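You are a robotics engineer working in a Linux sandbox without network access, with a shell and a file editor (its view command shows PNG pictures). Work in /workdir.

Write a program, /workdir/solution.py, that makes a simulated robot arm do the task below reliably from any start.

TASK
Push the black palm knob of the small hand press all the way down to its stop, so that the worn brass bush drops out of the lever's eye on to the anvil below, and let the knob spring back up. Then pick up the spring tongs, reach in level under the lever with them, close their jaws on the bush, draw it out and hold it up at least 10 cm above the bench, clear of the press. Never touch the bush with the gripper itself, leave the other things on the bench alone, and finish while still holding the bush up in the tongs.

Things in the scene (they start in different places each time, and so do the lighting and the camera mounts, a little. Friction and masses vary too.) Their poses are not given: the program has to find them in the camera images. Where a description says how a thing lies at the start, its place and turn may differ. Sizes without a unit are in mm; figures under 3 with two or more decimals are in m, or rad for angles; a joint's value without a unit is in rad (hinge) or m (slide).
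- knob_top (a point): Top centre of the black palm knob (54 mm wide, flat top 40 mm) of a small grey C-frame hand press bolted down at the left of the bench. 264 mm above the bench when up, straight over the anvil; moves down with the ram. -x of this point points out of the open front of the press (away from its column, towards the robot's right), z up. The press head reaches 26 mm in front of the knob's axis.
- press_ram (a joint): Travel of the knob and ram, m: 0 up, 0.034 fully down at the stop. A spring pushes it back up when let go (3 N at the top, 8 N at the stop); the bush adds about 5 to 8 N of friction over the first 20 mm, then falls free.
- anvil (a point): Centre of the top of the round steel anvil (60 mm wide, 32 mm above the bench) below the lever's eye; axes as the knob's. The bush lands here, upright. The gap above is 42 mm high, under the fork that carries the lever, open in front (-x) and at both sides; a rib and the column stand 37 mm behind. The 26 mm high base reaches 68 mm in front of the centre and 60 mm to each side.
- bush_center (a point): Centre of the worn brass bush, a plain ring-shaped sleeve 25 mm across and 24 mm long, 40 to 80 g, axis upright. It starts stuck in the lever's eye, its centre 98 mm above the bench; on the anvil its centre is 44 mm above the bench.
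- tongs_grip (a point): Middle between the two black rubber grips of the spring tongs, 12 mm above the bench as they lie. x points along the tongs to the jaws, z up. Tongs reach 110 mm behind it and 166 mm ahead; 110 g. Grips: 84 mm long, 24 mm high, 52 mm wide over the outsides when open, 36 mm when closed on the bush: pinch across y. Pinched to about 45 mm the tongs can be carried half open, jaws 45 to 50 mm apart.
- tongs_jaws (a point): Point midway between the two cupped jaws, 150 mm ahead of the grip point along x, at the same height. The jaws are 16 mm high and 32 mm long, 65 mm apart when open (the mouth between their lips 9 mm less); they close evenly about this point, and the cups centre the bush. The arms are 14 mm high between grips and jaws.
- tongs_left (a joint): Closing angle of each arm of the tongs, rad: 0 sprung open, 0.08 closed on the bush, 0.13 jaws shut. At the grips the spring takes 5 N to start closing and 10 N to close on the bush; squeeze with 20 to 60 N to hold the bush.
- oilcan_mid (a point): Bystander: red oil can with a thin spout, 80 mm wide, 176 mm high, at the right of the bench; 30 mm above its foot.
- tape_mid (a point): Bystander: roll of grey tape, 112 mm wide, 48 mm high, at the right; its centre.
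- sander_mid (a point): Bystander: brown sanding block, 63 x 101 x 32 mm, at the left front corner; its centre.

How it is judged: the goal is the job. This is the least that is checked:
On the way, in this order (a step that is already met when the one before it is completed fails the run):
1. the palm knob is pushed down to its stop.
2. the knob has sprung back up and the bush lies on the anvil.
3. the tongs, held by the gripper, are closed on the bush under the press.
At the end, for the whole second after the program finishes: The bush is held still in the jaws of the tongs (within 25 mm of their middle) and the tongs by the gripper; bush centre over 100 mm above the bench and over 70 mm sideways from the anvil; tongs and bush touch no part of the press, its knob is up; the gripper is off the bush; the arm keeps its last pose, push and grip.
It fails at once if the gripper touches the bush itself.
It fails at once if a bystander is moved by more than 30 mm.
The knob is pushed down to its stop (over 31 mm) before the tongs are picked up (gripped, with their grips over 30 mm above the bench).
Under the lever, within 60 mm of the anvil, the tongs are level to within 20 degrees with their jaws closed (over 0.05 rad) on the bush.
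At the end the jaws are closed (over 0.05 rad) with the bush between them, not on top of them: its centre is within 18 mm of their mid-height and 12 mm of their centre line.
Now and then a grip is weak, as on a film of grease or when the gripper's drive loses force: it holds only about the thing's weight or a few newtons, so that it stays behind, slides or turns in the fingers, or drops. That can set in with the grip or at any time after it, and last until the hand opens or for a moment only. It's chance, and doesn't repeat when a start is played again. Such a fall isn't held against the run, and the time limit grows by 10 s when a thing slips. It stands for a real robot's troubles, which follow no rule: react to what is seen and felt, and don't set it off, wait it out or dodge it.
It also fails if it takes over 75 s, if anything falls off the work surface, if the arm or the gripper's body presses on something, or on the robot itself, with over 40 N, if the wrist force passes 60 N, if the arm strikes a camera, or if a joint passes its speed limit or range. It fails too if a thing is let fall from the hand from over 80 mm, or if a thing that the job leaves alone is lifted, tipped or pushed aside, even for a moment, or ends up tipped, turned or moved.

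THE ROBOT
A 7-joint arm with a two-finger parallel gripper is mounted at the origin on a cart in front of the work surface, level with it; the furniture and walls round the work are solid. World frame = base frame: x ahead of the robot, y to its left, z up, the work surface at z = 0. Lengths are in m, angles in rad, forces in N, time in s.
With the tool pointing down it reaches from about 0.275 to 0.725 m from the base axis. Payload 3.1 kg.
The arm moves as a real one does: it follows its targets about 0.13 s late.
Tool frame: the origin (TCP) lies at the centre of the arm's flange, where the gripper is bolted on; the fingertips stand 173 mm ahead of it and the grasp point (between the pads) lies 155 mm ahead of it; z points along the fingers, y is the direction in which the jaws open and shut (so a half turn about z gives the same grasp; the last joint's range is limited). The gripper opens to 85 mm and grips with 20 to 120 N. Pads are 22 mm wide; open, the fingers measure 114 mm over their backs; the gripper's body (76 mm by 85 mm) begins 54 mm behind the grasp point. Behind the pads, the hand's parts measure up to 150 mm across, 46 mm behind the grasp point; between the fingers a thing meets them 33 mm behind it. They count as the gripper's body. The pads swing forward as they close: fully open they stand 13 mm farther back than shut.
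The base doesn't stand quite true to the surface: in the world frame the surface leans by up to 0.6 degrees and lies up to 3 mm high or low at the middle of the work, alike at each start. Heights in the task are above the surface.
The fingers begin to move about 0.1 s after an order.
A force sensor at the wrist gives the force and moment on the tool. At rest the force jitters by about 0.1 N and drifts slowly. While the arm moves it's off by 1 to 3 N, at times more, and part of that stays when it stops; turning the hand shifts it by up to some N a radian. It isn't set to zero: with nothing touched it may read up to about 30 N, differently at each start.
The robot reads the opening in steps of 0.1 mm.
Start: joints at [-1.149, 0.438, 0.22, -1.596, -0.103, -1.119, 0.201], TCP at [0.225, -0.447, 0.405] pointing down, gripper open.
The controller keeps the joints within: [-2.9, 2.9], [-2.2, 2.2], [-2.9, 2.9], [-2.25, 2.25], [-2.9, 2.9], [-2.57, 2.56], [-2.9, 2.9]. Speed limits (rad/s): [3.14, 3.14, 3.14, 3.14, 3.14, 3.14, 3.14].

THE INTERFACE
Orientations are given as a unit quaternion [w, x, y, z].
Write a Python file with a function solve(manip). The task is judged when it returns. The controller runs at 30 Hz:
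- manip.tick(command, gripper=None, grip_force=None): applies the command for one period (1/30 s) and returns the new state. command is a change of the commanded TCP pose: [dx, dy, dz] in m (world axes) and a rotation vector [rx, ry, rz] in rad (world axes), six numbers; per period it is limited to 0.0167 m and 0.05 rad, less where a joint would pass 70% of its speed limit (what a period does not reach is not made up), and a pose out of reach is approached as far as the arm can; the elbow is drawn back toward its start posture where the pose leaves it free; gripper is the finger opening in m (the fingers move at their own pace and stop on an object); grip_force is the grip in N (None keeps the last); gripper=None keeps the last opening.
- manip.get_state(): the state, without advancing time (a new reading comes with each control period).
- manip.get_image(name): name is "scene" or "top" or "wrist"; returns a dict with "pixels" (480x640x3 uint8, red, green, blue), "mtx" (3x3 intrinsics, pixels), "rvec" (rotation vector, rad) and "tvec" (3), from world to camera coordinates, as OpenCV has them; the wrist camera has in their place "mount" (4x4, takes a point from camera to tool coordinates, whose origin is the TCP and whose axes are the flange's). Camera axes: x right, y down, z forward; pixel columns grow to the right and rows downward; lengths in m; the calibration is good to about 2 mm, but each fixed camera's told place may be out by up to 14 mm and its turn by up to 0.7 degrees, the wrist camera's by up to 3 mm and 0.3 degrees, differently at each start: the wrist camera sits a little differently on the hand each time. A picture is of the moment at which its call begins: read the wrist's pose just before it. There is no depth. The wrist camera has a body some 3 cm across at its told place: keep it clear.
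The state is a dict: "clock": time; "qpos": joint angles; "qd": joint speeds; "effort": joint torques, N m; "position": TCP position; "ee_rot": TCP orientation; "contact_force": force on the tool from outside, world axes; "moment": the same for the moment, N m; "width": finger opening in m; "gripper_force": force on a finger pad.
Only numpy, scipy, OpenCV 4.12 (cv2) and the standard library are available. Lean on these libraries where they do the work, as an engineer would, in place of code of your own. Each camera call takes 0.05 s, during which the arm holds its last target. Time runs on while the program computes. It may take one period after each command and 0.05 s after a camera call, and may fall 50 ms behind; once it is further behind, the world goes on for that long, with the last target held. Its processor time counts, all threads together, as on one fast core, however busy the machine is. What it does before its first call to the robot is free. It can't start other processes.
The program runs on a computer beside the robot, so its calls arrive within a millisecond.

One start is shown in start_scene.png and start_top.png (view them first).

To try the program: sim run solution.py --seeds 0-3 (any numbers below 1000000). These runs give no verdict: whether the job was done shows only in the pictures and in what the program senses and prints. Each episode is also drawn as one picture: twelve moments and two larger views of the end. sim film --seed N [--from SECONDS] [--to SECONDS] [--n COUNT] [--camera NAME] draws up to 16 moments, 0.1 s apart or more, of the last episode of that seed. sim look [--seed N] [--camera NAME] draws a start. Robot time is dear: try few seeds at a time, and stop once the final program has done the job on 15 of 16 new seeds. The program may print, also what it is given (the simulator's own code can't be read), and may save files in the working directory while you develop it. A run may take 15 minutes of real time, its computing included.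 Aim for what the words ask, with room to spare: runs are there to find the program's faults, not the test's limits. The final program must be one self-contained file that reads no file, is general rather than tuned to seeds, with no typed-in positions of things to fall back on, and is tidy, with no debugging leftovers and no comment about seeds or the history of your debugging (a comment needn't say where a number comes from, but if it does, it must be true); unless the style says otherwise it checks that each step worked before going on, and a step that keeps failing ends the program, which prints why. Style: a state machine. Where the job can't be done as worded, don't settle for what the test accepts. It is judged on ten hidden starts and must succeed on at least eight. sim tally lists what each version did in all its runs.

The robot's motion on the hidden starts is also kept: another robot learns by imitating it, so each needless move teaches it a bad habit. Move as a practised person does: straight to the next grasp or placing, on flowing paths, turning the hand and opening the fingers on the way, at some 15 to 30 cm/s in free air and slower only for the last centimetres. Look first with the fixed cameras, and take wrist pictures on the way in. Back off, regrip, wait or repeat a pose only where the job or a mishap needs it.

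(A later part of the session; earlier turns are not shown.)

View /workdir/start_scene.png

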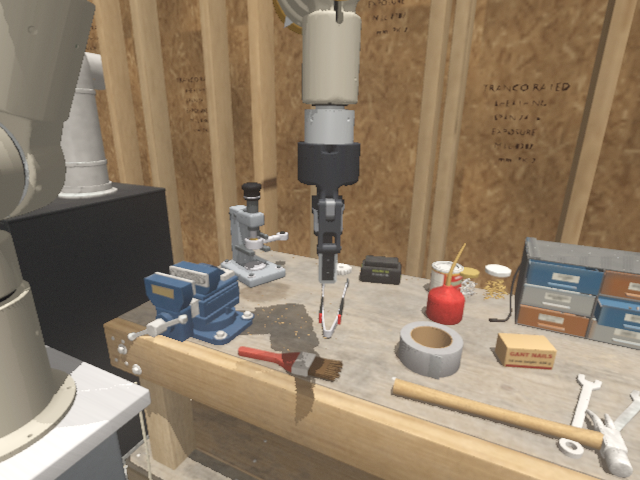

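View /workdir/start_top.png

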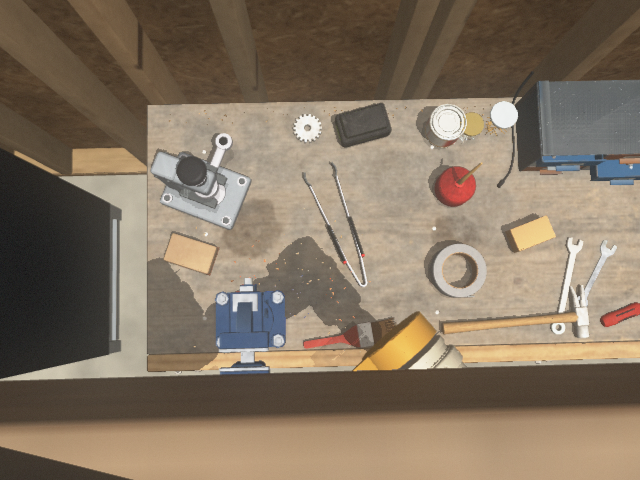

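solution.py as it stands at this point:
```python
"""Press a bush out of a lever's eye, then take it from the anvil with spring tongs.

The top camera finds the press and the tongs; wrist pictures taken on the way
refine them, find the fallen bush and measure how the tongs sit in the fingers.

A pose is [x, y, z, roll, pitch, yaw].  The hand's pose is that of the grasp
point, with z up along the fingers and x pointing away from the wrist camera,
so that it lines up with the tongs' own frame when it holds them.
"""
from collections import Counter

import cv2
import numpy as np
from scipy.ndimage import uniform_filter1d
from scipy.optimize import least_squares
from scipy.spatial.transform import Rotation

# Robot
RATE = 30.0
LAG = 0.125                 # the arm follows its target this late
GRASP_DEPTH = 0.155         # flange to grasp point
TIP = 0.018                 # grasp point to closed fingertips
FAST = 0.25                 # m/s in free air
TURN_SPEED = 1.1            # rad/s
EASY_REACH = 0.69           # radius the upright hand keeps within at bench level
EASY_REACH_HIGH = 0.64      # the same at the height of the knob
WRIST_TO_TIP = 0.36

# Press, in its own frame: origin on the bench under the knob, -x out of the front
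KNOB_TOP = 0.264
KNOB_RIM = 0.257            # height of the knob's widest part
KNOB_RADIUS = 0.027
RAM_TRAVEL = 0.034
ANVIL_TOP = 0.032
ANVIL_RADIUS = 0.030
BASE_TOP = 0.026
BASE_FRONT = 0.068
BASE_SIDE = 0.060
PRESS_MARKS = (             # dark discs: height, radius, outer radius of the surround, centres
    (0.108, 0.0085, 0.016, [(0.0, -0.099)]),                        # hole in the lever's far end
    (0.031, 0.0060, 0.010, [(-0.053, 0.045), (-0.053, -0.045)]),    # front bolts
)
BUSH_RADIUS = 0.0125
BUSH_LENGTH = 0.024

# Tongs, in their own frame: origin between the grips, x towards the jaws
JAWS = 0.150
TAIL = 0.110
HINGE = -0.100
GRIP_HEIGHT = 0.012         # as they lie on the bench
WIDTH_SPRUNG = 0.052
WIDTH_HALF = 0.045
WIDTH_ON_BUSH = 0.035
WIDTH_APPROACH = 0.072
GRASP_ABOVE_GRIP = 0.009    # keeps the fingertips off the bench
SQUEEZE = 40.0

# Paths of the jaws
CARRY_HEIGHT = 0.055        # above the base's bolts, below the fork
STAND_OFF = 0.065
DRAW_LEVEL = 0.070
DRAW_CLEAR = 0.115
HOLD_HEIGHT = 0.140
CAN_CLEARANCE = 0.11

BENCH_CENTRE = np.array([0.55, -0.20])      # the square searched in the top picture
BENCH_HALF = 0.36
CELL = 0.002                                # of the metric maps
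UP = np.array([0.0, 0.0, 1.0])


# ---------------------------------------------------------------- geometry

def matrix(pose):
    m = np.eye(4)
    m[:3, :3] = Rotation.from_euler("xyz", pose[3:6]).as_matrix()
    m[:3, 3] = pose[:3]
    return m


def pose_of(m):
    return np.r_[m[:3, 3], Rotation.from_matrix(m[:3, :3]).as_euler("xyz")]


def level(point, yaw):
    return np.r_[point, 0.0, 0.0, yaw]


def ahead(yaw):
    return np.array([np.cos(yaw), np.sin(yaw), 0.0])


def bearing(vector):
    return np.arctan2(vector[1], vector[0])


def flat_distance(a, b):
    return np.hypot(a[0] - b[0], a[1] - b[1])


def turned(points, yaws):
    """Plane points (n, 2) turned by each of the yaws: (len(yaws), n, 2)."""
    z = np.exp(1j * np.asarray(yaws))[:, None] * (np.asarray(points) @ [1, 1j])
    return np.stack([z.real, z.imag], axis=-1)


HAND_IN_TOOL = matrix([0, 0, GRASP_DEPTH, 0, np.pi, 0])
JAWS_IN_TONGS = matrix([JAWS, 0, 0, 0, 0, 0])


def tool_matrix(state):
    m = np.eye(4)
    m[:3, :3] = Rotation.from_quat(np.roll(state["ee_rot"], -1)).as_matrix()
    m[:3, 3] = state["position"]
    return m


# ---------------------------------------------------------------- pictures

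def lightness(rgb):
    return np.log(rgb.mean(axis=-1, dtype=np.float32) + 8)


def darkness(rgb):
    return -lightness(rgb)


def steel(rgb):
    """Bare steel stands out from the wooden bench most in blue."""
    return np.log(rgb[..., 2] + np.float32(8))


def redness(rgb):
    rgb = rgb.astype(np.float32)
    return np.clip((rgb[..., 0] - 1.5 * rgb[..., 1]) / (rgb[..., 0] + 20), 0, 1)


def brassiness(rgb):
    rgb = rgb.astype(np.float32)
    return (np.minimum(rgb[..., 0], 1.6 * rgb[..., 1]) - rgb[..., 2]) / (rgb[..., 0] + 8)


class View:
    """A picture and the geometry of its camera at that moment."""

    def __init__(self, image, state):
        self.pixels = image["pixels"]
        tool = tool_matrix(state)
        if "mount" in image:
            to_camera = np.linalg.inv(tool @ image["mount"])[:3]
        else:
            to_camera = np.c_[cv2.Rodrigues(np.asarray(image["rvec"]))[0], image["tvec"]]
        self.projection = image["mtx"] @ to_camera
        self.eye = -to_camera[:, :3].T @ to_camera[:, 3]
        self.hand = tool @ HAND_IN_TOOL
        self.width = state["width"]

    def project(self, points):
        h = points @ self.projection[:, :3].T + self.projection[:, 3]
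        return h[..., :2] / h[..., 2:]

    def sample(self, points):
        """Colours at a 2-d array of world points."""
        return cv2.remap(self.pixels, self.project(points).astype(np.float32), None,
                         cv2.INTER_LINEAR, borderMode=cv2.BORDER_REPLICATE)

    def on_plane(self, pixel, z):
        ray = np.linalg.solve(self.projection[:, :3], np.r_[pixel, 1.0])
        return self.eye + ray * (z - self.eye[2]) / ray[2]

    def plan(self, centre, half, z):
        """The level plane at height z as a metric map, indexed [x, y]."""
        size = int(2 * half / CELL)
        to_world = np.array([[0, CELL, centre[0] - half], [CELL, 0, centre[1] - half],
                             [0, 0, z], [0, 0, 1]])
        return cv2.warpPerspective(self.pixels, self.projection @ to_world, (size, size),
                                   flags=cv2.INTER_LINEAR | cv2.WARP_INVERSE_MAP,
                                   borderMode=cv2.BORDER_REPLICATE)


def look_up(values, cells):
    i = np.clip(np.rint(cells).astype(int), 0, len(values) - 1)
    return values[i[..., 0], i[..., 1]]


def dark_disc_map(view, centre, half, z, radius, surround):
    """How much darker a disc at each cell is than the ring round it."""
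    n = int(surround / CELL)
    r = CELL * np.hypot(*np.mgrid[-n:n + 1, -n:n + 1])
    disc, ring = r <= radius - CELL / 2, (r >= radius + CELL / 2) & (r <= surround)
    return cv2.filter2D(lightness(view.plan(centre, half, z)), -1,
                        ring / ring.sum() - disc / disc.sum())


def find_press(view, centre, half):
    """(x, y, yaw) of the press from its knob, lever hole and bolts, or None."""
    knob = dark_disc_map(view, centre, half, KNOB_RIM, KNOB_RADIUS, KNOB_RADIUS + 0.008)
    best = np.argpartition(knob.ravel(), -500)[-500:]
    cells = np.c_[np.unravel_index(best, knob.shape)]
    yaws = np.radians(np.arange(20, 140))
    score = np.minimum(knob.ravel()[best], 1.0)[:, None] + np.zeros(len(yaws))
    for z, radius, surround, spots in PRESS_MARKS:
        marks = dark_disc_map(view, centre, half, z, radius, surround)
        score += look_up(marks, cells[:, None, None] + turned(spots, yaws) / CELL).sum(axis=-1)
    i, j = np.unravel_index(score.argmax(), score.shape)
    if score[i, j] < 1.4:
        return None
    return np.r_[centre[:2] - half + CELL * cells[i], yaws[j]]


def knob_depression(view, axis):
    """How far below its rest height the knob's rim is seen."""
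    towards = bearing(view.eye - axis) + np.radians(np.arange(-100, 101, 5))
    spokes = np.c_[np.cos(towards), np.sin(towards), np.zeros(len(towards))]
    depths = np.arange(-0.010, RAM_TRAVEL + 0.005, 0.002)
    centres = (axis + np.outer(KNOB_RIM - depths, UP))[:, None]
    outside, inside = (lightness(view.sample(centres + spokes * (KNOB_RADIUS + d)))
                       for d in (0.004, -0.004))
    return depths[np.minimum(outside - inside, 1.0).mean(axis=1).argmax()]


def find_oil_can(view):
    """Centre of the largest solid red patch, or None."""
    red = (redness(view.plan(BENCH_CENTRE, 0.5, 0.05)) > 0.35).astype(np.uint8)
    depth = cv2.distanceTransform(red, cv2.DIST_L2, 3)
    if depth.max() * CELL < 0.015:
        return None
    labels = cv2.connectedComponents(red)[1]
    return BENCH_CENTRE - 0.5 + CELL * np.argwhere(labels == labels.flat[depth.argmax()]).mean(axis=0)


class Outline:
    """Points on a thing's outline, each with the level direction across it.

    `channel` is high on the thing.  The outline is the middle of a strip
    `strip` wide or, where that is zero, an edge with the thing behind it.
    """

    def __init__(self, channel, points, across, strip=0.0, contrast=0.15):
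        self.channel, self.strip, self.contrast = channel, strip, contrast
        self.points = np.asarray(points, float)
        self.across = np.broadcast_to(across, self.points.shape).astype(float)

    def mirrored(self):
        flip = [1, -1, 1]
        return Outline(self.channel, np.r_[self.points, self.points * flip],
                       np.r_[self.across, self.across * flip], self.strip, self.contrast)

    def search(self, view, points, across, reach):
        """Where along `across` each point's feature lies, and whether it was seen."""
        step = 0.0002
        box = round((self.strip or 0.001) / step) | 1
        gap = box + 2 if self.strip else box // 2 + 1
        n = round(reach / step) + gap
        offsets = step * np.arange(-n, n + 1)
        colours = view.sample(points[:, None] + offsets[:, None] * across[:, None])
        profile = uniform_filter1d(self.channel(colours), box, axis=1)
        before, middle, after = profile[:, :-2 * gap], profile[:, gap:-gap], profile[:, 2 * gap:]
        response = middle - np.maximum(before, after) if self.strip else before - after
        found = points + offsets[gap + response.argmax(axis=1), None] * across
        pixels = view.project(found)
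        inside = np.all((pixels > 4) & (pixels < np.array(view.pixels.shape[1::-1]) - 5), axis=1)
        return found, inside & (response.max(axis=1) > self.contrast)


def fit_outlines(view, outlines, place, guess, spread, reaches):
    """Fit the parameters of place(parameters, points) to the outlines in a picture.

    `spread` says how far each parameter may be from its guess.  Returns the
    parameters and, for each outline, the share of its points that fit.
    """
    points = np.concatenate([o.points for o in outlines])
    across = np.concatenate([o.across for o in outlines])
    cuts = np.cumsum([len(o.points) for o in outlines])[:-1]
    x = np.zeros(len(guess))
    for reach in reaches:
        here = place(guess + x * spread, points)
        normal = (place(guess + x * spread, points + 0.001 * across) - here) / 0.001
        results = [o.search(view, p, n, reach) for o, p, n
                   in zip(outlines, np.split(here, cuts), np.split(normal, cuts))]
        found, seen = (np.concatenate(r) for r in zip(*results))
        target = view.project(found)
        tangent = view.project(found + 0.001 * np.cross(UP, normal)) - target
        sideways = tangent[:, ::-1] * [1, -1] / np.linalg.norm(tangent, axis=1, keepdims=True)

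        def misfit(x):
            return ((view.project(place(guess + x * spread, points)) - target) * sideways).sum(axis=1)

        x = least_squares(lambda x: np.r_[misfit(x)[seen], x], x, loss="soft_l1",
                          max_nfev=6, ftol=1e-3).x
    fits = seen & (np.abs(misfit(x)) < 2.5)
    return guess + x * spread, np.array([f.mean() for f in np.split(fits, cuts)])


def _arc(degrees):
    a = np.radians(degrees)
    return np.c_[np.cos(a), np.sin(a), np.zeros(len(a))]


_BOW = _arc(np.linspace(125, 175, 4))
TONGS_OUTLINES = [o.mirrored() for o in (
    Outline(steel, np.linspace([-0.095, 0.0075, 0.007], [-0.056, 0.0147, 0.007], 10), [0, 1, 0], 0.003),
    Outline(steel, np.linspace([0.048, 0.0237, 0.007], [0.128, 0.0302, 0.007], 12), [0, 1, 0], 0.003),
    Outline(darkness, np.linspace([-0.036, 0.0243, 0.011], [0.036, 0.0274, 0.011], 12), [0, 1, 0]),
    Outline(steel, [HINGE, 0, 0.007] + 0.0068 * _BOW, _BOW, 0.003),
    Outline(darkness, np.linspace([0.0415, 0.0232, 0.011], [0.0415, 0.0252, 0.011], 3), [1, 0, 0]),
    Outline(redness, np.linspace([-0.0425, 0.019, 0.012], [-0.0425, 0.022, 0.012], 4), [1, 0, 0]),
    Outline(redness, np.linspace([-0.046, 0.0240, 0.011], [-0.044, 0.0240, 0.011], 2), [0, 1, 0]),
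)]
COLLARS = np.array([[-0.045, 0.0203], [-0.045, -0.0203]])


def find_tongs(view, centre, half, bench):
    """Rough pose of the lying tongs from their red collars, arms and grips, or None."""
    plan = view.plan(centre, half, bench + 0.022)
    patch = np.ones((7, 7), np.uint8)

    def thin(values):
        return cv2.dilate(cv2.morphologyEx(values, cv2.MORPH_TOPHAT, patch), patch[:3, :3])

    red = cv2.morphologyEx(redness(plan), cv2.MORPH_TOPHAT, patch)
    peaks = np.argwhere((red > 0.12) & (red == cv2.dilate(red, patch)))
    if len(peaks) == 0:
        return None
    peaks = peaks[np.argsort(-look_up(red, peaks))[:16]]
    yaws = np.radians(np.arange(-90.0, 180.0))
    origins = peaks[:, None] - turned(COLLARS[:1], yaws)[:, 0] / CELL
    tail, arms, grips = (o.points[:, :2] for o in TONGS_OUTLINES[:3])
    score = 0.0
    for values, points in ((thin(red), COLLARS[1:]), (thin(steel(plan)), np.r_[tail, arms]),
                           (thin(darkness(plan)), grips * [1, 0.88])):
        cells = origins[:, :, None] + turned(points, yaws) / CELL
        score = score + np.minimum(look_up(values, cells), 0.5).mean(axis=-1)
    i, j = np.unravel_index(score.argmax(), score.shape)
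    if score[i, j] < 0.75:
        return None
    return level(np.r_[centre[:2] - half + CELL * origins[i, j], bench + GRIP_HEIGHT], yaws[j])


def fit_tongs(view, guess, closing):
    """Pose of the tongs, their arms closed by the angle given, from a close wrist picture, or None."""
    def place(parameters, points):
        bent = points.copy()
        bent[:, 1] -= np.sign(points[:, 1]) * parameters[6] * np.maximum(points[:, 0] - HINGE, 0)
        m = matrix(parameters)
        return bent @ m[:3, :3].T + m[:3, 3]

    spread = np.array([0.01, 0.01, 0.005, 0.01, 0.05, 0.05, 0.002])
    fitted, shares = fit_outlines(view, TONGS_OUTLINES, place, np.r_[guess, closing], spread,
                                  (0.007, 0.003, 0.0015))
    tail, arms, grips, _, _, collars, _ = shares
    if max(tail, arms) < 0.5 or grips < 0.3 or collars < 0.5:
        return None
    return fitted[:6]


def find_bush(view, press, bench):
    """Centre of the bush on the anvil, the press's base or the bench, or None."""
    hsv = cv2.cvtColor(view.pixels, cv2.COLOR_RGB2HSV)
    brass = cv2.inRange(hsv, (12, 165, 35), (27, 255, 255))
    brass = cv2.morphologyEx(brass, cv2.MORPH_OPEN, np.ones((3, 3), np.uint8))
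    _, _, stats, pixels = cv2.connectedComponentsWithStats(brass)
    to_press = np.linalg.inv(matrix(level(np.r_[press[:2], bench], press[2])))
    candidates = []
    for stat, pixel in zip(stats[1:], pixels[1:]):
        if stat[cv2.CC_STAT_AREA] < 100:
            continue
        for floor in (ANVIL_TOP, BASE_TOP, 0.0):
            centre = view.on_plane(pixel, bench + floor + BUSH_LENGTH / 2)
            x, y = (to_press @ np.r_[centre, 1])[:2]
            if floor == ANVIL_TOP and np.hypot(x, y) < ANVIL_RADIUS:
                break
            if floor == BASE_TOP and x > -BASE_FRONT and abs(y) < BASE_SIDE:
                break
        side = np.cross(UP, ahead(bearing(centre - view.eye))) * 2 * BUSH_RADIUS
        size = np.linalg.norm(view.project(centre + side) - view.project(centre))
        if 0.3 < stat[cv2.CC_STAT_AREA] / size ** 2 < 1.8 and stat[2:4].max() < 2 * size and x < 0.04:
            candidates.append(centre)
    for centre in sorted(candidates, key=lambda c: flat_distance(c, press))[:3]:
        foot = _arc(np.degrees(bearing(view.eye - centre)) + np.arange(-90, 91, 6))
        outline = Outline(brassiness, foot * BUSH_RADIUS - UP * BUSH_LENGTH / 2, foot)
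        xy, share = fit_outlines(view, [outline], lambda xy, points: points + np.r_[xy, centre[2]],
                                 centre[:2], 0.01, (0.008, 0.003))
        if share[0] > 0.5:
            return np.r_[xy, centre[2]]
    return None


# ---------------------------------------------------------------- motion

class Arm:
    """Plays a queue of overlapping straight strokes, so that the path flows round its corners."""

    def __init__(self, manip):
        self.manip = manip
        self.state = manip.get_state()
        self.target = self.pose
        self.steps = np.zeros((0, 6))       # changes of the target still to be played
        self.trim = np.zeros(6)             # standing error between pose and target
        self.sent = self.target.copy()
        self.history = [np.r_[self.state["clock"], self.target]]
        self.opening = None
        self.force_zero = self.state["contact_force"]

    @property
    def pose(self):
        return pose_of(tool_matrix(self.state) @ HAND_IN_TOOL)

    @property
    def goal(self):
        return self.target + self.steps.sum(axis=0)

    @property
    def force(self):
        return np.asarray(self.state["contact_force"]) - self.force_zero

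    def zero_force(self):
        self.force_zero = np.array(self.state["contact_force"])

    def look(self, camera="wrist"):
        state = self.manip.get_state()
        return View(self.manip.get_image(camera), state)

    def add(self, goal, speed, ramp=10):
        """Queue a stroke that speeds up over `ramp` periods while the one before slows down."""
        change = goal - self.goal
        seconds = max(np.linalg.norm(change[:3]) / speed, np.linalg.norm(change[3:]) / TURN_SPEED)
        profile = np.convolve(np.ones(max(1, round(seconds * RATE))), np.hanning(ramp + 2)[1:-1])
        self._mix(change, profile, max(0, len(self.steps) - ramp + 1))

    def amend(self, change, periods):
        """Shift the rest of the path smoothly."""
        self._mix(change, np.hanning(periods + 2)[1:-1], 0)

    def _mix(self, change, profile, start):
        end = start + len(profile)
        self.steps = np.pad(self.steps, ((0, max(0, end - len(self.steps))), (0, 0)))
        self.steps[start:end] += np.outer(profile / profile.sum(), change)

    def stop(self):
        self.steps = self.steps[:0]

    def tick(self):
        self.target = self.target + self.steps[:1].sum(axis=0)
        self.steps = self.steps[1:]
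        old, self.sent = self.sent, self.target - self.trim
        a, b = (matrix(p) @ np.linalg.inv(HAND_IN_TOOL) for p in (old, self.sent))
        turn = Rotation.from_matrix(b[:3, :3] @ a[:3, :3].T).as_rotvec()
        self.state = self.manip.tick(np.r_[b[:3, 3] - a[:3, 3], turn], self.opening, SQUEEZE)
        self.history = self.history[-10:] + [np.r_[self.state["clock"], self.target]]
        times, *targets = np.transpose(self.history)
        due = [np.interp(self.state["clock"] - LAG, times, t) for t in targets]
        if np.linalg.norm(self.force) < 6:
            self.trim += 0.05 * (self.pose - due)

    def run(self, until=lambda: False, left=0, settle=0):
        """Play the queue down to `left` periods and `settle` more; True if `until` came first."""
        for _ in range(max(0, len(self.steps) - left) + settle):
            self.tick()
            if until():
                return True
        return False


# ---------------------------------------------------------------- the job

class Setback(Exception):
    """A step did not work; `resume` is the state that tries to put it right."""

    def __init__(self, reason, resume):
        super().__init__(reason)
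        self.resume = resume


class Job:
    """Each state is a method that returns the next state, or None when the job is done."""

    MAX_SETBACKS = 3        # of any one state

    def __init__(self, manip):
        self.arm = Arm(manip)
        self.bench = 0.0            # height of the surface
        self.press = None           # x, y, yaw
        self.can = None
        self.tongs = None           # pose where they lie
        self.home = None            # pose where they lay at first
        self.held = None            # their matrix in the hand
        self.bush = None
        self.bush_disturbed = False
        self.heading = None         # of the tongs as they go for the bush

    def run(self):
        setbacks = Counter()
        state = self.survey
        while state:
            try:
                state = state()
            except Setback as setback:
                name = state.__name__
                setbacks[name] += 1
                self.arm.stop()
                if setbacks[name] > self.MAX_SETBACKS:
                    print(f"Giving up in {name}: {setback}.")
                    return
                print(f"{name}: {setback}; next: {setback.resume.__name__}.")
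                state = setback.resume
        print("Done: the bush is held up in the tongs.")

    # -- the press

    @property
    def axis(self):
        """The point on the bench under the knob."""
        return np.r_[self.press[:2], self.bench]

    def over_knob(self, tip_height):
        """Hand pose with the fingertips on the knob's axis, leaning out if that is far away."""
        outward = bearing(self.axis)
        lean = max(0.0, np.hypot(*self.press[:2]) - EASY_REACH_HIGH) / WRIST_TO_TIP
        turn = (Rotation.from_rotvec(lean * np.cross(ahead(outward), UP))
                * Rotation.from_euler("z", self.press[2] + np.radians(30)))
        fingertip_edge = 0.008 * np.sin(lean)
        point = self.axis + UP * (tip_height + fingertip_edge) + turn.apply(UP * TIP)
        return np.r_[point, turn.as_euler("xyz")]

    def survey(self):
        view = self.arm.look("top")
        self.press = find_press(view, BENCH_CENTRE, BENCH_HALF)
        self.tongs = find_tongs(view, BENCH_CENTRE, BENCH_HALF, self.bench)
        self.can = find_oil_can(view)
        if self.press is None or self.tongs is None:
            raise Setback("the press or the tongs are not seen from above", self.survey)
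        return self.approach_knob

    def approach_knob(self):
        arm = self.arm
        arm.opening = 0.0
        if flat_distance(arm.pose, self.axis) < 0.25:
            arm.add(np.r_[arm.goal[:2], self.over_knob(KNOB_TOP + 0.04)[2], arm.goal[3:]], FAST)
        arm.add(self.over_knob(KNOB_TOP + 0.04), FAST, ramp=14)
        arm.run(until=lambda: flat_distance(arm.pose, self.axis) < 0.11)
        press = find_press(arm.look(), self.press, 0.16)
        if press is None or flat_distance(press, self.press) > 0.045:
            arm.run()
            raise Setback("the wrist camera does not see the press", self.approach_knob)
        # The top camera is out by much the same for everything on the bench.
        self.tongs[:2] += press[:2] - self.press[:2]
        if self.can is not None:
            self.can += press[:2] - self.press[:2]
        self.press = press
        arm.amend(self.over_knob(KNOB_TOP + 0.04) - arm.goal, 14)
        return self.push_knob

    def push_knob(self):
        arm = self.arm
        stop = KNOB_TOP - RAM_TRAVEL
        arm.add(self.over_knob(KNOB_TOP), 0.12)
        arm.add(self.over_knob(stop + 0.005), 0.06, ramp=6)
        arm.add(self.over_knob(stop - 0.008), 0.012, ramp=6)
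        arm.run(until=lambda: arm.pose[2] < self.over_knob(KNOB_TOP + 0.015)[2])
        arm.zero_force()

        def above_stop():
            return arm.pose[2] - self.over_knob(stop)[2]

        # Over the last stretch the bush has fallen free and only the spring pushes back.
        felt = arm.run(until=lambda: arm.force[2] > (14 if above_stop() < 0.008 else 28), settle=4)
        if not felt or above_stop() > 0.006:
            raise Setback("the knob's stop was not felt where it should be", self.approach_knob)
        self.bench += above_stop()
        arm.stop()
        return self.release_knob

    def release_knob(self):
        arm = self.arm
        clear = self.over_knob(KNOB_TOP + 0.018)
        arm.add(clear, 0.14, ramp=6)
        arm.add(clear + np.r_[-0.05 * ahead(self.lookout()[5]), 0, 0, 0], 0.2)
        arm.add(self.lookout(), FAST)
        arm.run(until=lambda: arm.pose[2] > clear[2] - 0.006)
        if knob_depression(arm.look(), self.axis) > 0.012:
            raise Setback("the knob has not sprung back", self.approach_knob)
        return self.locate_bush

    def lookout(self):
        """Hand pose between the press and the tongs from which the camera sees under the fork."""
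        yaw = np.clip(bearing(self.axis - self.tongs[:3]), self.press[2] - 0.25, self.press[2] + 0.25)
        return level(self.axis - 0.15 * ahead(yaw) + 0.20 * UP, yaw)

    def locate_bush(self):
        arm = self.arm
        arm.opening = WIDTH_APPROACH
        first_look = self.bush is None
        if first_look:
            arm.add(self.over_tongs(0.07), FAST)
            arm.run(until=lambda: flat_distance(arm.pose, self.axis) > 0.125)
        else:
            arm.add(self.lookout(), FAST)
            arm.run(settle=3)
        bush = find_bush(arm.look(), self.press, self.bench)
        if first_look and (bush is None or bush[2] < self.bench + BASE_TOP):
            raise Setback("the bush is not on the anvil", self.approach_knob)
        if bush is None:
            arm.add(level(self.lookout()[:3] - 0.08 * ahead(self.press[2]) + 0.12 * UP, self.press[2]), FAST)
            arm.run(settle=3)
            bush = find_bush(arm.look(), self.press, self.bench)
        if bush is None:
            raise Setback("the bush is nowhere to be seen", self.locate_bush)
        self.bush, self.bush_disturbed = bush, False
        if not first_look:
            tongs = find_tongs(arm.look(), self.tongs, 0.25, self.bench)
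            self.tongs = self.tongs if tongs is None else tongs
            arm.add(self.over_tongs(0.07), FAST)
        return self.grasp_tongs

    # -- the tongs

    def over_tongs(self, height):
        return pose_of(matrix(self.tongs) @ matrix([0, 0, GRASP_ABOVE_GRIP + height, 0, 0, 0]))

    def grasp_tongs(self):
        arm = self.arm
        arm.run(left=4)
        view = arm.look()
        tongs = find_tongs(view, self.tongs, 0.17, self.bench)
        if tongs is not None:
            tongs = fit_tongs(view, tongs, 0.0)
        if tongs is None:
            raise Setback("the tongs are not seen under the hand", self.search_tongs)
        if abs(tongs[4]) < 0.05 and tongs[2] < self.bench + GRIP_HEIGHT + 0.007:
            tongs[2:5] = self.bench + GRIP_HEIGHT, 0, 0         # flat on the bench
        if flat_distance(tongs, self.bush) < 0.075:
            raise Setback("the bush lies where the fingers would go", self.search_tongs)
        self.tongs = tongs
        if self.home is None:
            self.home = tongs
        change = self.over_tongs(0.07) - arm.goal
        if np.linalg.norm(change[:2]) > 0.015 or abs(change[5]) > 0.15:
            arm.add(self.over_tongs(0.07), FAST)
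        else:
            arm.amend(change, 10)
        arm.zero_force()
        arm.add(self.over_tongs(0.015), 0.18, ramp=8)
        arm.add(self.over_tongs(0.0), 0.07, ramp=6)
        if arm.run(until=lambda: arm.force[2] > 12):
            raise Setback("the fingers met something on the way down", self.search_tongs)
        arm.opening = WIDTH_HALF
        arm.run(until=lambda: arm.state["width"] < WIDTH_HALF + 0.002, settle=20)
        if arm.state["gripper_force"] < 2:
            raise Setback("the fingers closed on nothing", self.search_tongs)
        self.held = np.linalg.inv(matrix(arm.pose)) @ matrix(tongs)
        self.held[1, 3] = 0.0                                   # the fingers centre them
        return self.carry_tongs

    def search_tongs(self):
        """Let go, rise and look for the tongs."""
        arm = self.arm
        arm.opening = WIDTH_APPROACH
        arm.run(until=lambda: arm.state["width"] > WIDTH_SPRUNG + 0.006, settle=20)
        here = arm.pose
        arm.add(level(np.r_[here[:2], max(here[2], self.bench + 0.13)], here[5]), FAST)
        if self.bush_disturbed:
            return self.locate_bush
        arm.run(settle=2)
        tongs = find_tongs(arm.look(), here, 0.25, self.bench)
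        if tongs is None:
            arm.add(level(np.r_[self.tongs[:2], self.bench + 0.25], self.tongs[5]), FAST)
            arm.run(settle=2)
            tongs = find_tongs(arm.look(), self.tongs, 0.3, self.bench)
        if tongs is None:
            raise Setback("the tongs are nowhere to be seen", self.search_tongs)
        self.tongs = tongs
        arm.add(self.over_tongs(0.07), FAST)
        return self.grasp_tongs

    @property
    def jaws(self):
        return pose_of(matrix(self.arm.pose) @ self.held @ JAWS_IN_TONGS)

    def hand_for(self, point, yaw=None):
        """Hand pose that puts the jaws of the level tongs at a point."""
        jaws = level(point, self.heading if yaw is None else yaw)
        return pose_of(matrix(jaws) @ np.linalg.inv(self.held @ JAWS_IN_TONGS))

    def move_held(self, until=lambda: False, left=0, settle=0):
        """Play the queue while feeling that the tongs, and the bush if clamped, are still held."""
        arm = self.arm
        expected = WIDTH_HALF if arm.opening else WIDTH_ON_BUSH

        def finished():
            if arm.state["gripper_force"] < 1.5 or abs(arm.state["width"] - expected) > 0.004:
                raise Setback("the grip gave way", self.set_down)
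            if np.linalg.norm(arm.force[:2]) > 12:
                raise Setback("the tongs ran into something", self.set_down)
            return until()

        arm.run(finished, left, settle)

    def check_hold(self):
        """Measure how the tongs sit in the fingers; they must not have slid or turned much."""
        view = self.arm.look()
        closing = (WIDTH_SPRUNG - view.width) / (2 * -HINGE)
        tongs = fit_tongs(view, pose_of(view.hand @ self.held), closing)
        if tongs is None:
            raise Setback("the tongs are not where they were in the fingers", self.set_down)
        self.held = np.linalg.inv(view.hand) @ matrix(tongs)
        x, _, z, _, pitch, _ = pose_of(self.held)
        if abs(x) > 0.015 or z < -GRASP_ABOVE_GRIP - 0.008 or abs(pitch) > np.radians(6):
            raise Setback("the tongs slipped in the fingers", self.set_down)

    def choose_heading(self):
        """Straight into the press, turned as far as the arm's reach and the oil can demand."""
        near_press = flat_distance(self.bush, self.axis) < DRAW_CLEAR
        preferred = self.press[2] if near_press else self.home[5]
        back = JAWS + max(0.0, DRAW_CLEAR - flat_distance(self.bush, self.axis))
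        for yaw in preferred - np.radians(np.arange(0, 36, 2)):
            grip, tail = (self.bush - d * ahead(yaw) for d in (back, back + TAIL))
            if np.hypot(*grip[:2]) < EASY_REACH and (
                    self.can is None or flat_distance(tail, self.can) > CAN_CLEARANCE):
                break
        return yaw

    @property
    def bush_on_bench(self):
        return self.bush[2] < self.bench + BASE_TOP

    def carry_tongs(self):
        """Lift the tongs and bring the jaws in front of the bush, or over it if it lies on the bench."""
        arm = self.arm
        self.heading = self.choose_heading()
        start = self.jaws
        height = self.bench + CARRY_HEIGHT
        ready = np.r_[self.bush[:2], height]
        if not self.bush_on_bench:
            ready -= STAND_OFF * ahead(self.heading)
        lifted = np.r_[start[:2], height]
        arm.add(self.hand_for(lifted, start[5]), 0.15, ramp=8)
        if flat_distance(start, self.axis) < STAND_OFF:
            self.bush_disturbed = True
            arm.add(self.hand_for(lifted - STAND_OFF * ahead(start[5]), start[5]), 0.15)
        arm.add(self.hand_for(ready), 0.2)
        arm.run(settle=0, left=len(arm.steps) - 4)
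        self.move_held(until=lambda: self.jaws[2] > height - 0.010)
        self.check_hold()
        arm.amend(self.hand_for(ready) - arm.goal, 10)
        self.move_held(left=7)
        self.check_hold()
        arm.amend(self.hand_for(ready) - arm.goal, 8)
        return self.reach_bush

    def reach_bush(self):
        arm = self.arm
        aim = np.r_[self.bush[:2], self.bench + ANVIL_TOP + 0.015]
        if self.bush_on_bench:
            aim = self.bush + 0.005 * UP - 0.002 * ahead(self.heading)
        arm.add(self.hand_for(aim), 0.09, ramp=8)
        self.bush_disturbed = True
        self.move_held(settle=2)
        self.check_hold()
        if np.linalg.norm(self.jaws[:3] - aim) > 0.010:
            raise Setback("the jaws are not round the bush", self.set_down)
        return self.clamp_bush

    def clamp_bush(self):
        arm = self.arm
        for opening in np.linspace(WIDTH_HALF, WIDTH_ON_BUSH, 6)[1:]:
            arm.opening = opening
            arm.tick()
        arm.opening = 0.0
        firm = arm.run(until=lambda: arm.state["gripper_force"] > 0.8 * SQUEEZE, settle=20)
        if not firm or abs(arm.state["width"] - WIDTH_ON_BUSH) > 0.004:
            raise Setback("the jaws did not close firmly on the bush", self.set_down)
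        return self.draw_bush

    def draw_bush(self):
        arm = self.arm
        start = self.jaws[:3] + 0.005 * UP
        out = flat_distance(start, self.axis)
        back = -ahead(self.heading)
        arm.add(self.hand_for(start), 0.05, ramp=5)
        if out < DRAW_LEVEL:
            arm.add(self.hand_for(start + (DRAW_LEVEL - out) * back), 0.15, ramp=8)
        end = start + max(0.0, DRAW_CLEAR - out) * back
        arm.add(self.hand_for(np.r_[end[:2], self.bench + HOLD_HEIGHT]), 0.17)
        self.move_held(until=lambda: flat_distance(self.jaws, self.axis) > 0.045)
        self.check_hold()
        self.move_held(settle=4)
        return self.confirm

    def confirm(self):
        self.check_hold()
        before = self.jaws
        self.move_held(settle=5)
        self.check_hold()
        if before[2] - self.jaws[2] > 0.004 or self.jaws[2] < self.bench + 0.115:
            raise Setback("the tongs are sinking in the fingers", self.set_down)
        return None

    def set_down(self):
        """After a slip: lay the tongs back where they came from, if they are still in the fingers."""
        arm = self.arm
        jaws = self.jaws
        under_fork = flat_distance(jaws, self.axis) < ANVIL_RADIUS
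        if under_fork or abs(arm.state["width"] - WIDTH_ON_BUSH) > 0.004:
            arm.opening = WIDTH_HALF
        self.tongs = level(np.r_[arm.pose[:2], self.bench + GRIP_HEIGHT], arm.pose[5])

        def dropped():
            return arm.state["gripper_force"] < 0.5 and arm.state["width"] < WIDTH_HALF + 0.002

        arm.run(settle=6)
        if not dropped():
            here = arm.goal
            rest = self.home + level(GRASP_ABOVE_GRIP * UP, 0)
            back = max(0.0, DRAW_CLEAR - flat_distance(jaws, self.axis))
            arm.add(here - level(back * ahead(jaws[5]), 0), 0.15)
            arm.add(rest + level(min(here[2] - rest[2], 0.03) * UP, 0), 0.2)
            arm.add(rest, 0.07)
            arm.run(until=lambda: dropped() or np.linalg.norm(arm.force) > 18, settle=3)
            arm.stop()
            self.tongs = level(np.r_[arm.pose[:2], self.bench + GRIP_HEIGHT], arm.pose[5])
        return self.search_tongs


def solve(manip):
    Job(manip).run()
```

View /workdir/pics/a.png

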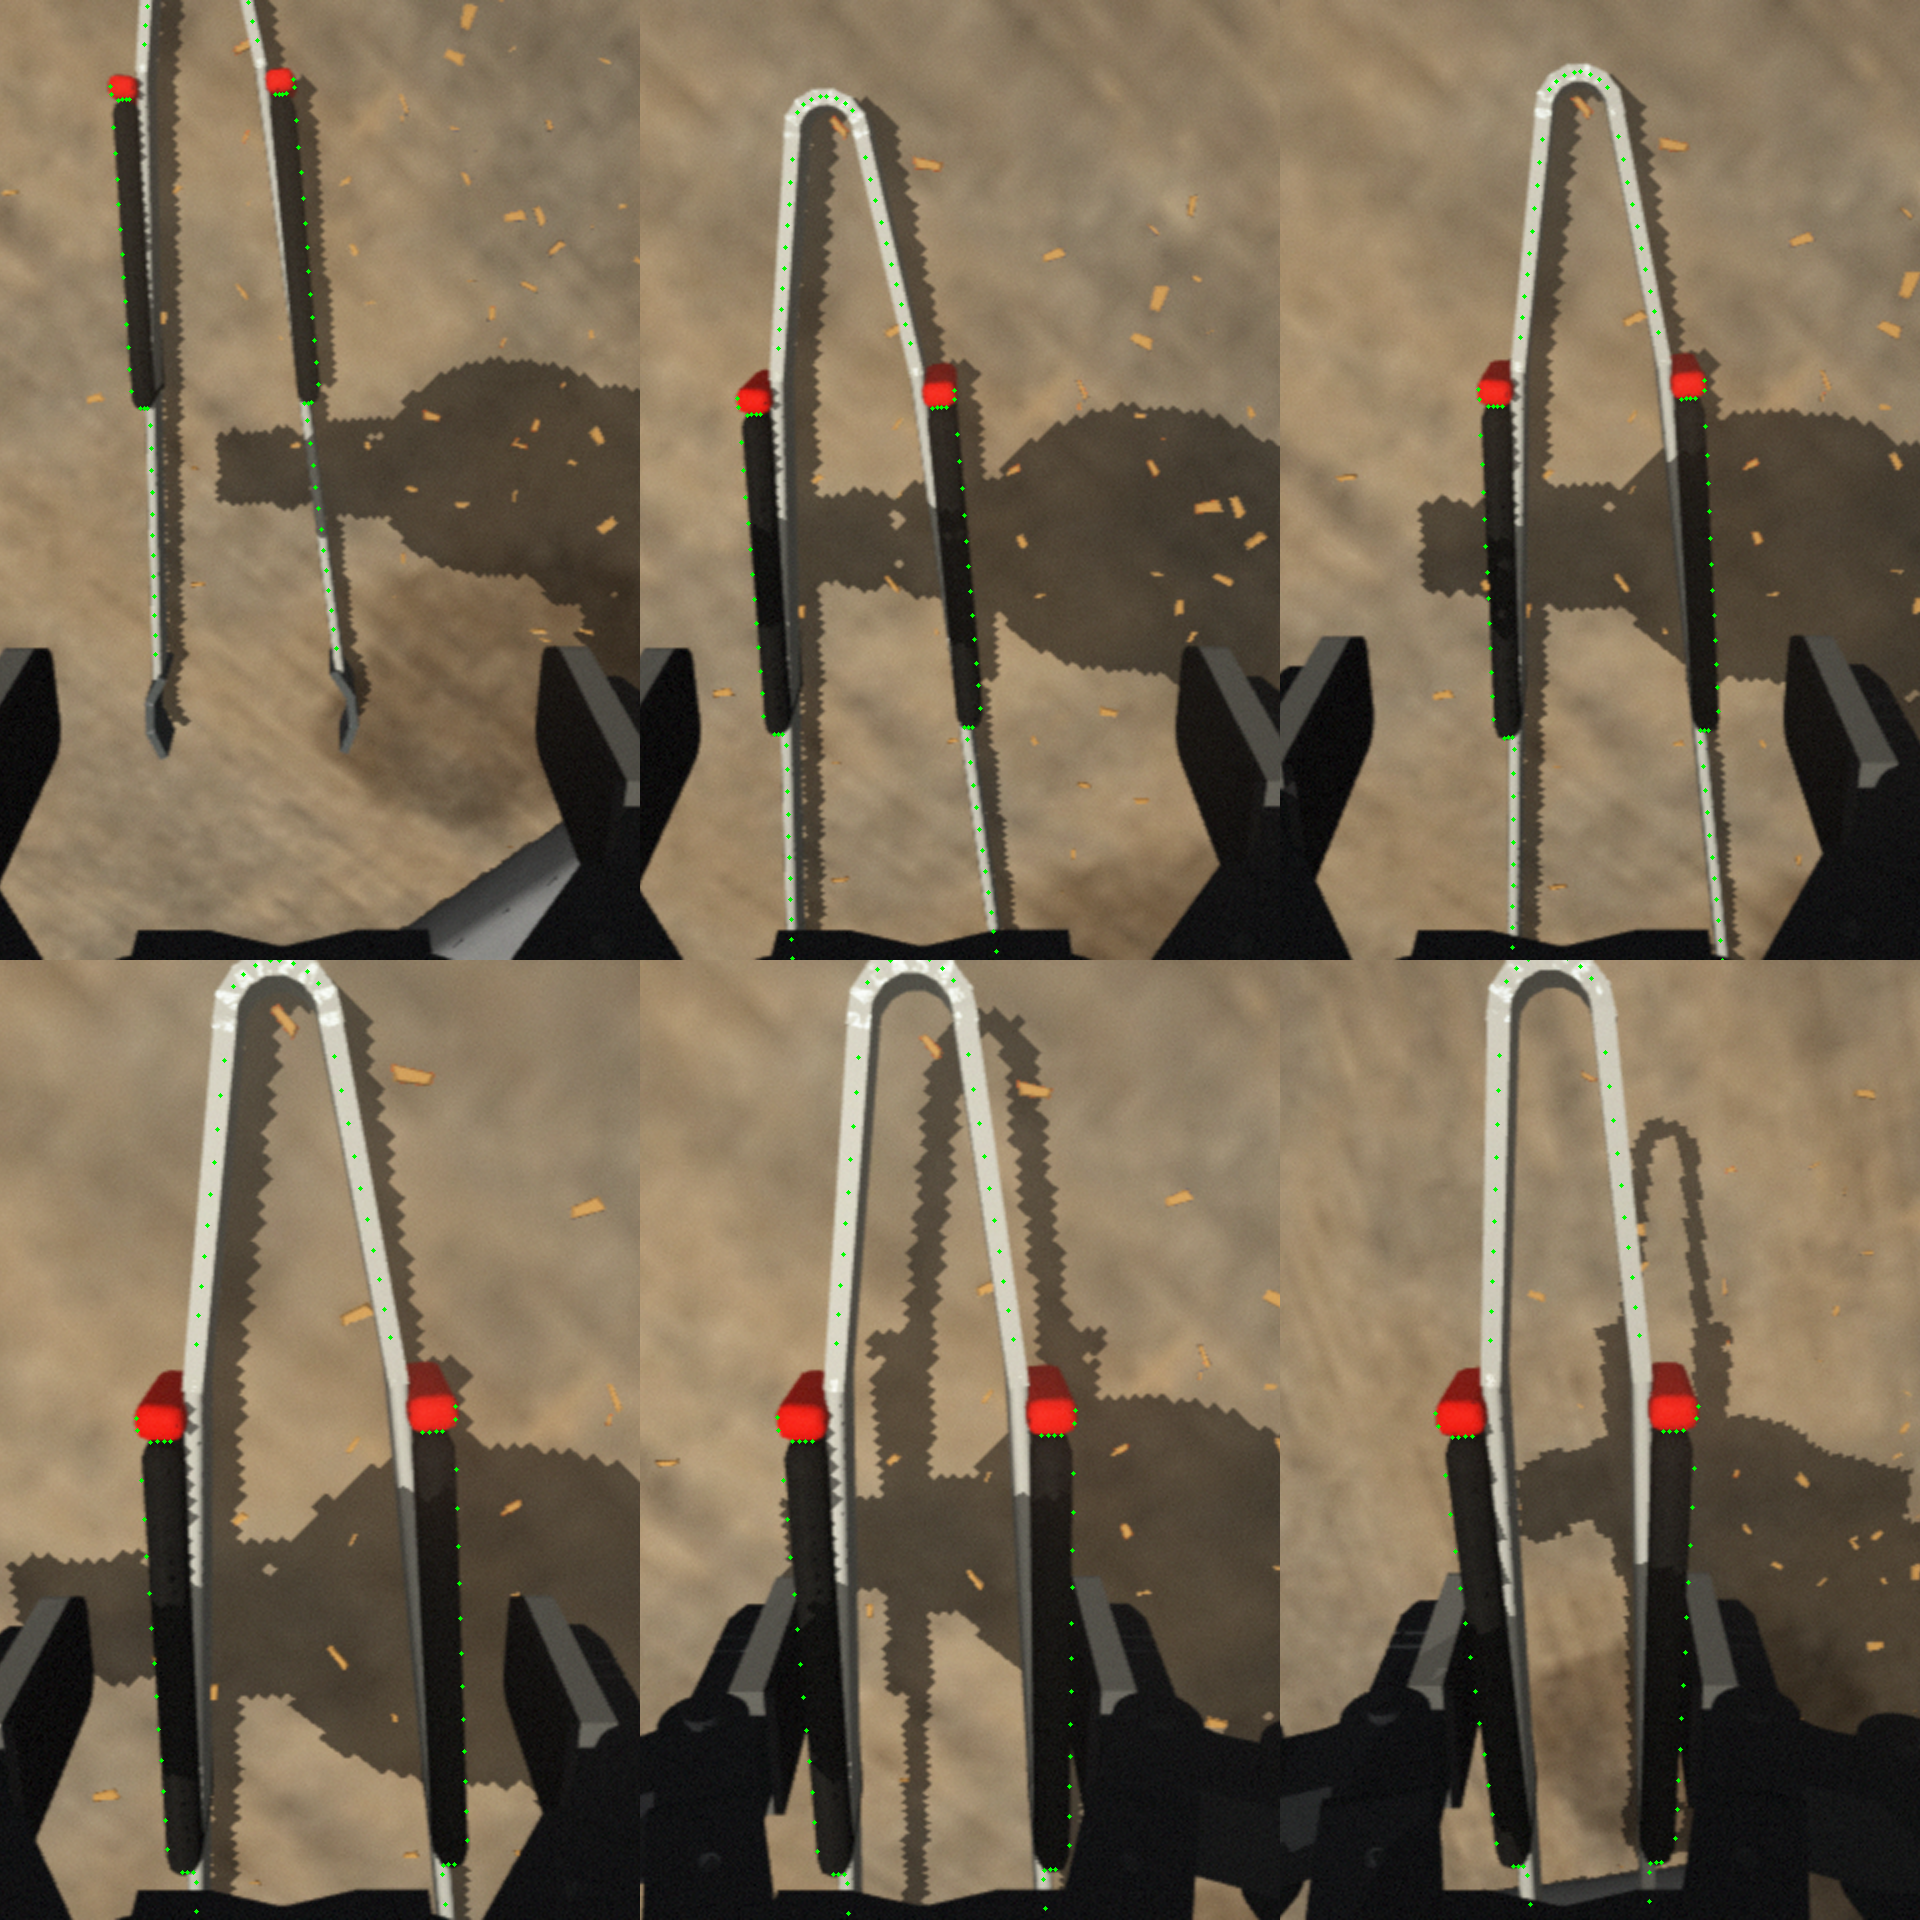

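```bash
cd /workdir; python - <<'E'
s=open('solution.py').read()
def rep(a,b):
    global s
    assert s.count(a)==1,a
    s=s.replace(a,b)
rep('def find_press(view, centre, half):','def find_press(view, centre, half, yaws):')
rep('    yaws = np.radians(np.arange(20, 140))\n','')
rep('< 1.4:','< 1.8:')
rep('find_press(view, BENCH_CENTRE, BENCH_HALF)','find_press(view, BENCH_CENTRE, BENCH_HALF, np.radians(np.arange(20, 140)))')
rep('find_press(arm.look(), self.press, 0.16)','find_press(arm.look(), self.press, 0.16, self.press[2] + np.radians(np.arange(-5, 6)))')
rep('self.axis) > 0.012:','self.axis) > RAM_TRAVEL / 2:')
rep('DRAW_CLEAR = 0.115','DRAW_CLEAR = 0.105')
rep('CAN_CLEARANCE = 0.11','CAN_CLEARANCE = 0.095       # tail of the tongs to the oil can\'s axis')
a=s.index('        for yaw in preferred -');b=s.index('    @property\n    def bush_on_bench')
s=s[:a]+'''        start = pose_of(matrix(self.arm.pose) @ self.held)

        def cost(yaw):
            end = level(self.bush - back * ahead(yaw), yaw)
            shortfall = max(0.0, np.hypot(*end[:2]) - EASY_REACH)
            if self.can is not None:
                gap = min(flat_distance(p[:3] - TAIL * ahead(p[5]), self.can)
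                          for p in np.linspace(start, end, 9)[1:])
                shortfall += max(0.0, CAN_CLEARANCE - gap)
            return abs(yaw - preferred) + 30 * shortfall

        return min(preferred + np.radians(np.arange(-45, 16, 3)), key=cost)

'''+s[b:]
open('solution.py','w').write(s)
E
cat > dev/wrap.py <<'E'

import pickle as _pk, sys as _sys
FAULT=None
class _M:
    def __init__(s,m): s.m=m;s.log=[];s.ims=[];s.name='';s.job=None;s.t0=None
    def get_state(s): return s.m.get_state()
    def tick(s,c,g=None,f=None):
        if FAULT: g,f=FAULT(s,g,f)
        st=s.m.tick(c,g,f);s.log.append(dict(st,name=s.name,cmd=np.array(c),g=g));return st
    def get_image(s,n):
        st=s.m.get_state();im=s.m.get_image(n);s.ims.append(dict(im,state=st,name=n,tag='%s %.1f'%(s.name,st['clock'])));return im
def _spy(name,fmt):
    f=globals()[name]
    def g(*a,**k):
        r=f(*a,**k);_out.append('   %s %s'%(name,fmt(r,a)));return r
    globals()[name]=g
_out=[]
def solve(manip):
    np.set_printoptions(precision=1,suppress=True,linewidth=200)
    mm=lambda p:None if p is None else np.r_[p[:3]*1e3,np.degrees(p[3:])]
    _spy('find_press',lambda r,a:None if r is None else np.r_[r[:2]*1e3,np.degrees(r[2])])
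    _spy('knob_depression',lambda r,a:round(r*1e3));_spy('find_bush',lambda r,a:mm(r));_spy('find_oil_can',lambda r,a:r*1e3)
    _spy('fit_tongs',lambda r,a:None if r is None else mm(r) if a[2]==0 else 'held %s'%mm(pose_of(np.linalg.inv(a[0].hand)@matrix(r))))
    m=_M(manip);j=Job(m);m.job=j
    for n in 'survey approach_knob push_knob release_knob locate_bush grasp_tongs search_tongs carry_tongs reach_bush clamp_bush draw_bush confirm set_down'.split():
        def mk(f,n):
            def g():
                m.name=n;k=len(m.log);t=manip.get_state()['clock'];m.t0=t
                try: return f()
                finally:
                    F=max([np.linalg.norm(s['contact_force']-j.arm.force_zero) for s in m.log[k:]] or [0])
                    print('%5.2f %s F%.0f w%.1f'%(t,n,F,j.arm.state['width']*1e3),*[o.strip() for o in _out],sep=' | ');_out.clear()
            g.__name__=n;return g
        setattr(j,n,mk(getattr(j,n),n))
    try: j.run()
    finally:
        q=np.array([s['qpos'] for s in m.log])
        print('bench %.1f heading %s jaws %s q7max %.2f q4max %.2f trim %s'%(j.bench*1e3,j.heading and round(np.degrees(j.heading)),j.held is not None and mm(j.jaws),q[:,6].max(),q[:,3].max(),mm(j.arm.trim)))
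        m.name='end';m.get_image('scene')
        fn='r%d'%(int(m.ims[0]['pixels'].sum())%100000);print(fn)
        _pk.dump((m.log,m.ims),open('/workdir/data/%s.pkl'%fn,'wb'))
E
cat > dev/go.sh <<'E'
cat solution.py dev/wrap.py $2 > dev/run.py; sim run dev/run.py --seeds $1
E
sh dev/go.sh 0,3,5
```

```text
seed 0: ran (14.18 s)
  peaks (forces smoothed over 0.04 s; joint_speed as a share of its limit): {'wrist_N': 17.58, 'joint_speed': 0.26}
  printed:
     0.00 survey F0 w85.4 | find_press [674. -28.  68.] | find_oil_can [ 645.4 -520.1]
     0.05 approach_knob F2 w0.0 | find_press None
    approach_knob: the wrist camera does not see the press; next: approach_knob.
     3.00 approach_knob F1 w0.0 | find_press [664. -26.  69.]
     3.08 push_knob F15 w0.0
     4.85 release_knob F20 w0.0 | knob_depression 16
     5.53 locate_bush F3 w71.9 | find_bush [667.  -26.8  44.3]
     6.28 grasp_tongs F15 w45.7 | fit_tongs [ 464.3 -249.3   12.3   -0.1    0.2    5.1]
     8.30 carry_tongs F19 w45.2 | fit_tongs held [ 0.4  0.5 -7.2 -0.1 -0.7  0.1] | fit_tongs held [ 0.   0.5 -6.6 -0.2 -0.2  0. ]
     9.70 reach_bush F4 w45.2 | fit_tongs held [ 0.5  0.5 -7.4 -0.2 -0.8  0.1]
    10.82 clamp_bush F3 w34.1
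    11.12 draw_bush F6 w34.1 | fit_tongs held [-0.4  0.5 -7.9 -0.2  0.5  0.1]
    12.57 confirm F4 w34.1 | fit_tongs held [-0.4  0.5 -7.9 -0.2  0.4  0.1] | fit_tongs held [-0.3  0.4 -8.1 -0.2  0.4  0. ]
    Done: the bush is held up in the tongs.
    bench 0.3 heading 69 jaws [ 631.7 -121.3  136.5   -0.     1.1   69. ] q7max 2.68 q4max -0.93 trim [-0.2 -3.   2.2  0.   0.4 -0.1]
    r3705
seed 3: ran (12.83 s)
  peaks (forces smoothed over 0.04 s; joint_speed as a share of its limit): {'wrist_N': 17.68, 'joint_speed': 0.24}
  printed:
     0.00 survey F0 w85.4 | find_press [ 626. -112.   73.] | find_oil_can [ 602.8 -574.6]
     0.05 approach_knob F2 w0.0 | find_press [ 626. -106.   76.]
     2.10 push_knob F16 w0.0
     3.87 release_knob F18 w0.0 | knob_depression -2
     4.58 locate_bush F2 w67.7 | find_bush [ 625.5 -102.    45. ]
     5.20 grasp_tongs F18 w45.7 | fit_tongs [ 505.  -427.6   13.7   -0.     1.1   38.7]
     7.32 carry_tongs F20 w45.2 | fit_tongs held [-0.3 -0.4 -7.9 -0.   0.1 -0.2] | fit_tongs held [-0.4 -0.3 -7.7  0.   0.2 -0.1]
     8.38 reach_bush F3 w45.2 | fit_tongs held [-0.3 -0.3 -7.8  0.   0.1 -0.1]
     9.50 clamp_bush F2 w34.3
     9.80 draw_bush F5 w34.3 | fit_tongs held [-0.8 -0.3 -9.   0.1  1.2 -0.1]
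    11.22 confirm F3 w34.3 | fit_tongs held [-0.9 -0.4 -8.9  0.   1.1 -0.1] | fit_tongs held [-0.8 -0.3 -8.9  0.1  1.1 -0.1]
    Done: the bush is held up in the tongs.
    bench 1.0 heading 76 jaws [ 601.  -200.4  137.6    0.1    0.9   76.1] q7max 2.01 q4max -0.99 trim [-0.2 -2.9  0.7  0.1  0.4  0. ]
    r15406
seed 5: ran (13.15 s)
  peaks (forces smoothed over 0.04 s; joint_speed as a share of its limit): {'wrist_N': 20.44, 'joint_speed': 0.26}
  printed:
     0.00 survey F0 w85.4 | find_press [ 688. -136.   64.] | find_oil_can [ 541.9 -492. ]
     0.05 approach_knob F3 w0.0 | find_press None
    approach_knob: the wrist camera does not see the press; next: approach_knob.
     2.77 approach_knob F1 w0.0 | find_press [ 690. -136.   64.]
     2.85 push_knob F16 w0.0
     4.62 release_knob F19 w0.0 | knob_depression 6
     5.30 locate_bush F2 w71.9 | find_bush [ 696.7 -139.7   44.2]
     6.08 grasp_tongs F20 w45.7 | fit_tongs [ 496.9 -317.1    9.6    0.     0.9   30.7]
     7.97 carry_tongs F22 w45.2 | fit_tongs held [-0.7  0.3 -8.8 -0.  -0.   0.1] | fit_tongs held [-0.7  0.3 -7.6  0.1 -0.8  0.1]
     8.70 reach_bush F4 w45.2 | fit_tongs held [-0.8  0.3 -4.5  0.2 -3.   0. ]
     9.82 clamp_bush F1 w34.4
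    10.12 draw_bush F4 w34.4 | fit_tongs held [-1.3  0.5 -4.   0.4 -3.2  0.2]
    11.53 confirm F2 w34.4 | fit_tongs held [-1.3  0.4 -4.1  0.5 -3.   0.1] | fit_tongs held [-1.3  0.5 -2.8  0.6 -4.   0.2]
    Done: the bush is held up in the tongs.
    bench 0.2 heading 52 jaws [ 636.1 -215.2  143.7    0.5   -1.    52.2] q7max 2.26 q4max -0.92 trim [-0.4 -2.7  2.   0.   0.4 -0. ]
    r64138
seed 0 drawn, picture: /workdir/pics/film_11_0.png
seed 3 drawn, picture: /workdir/pics/film_11_3.png
seed 5 drawn, picture: /workdir/pics/film_11_5.png
3 run
```

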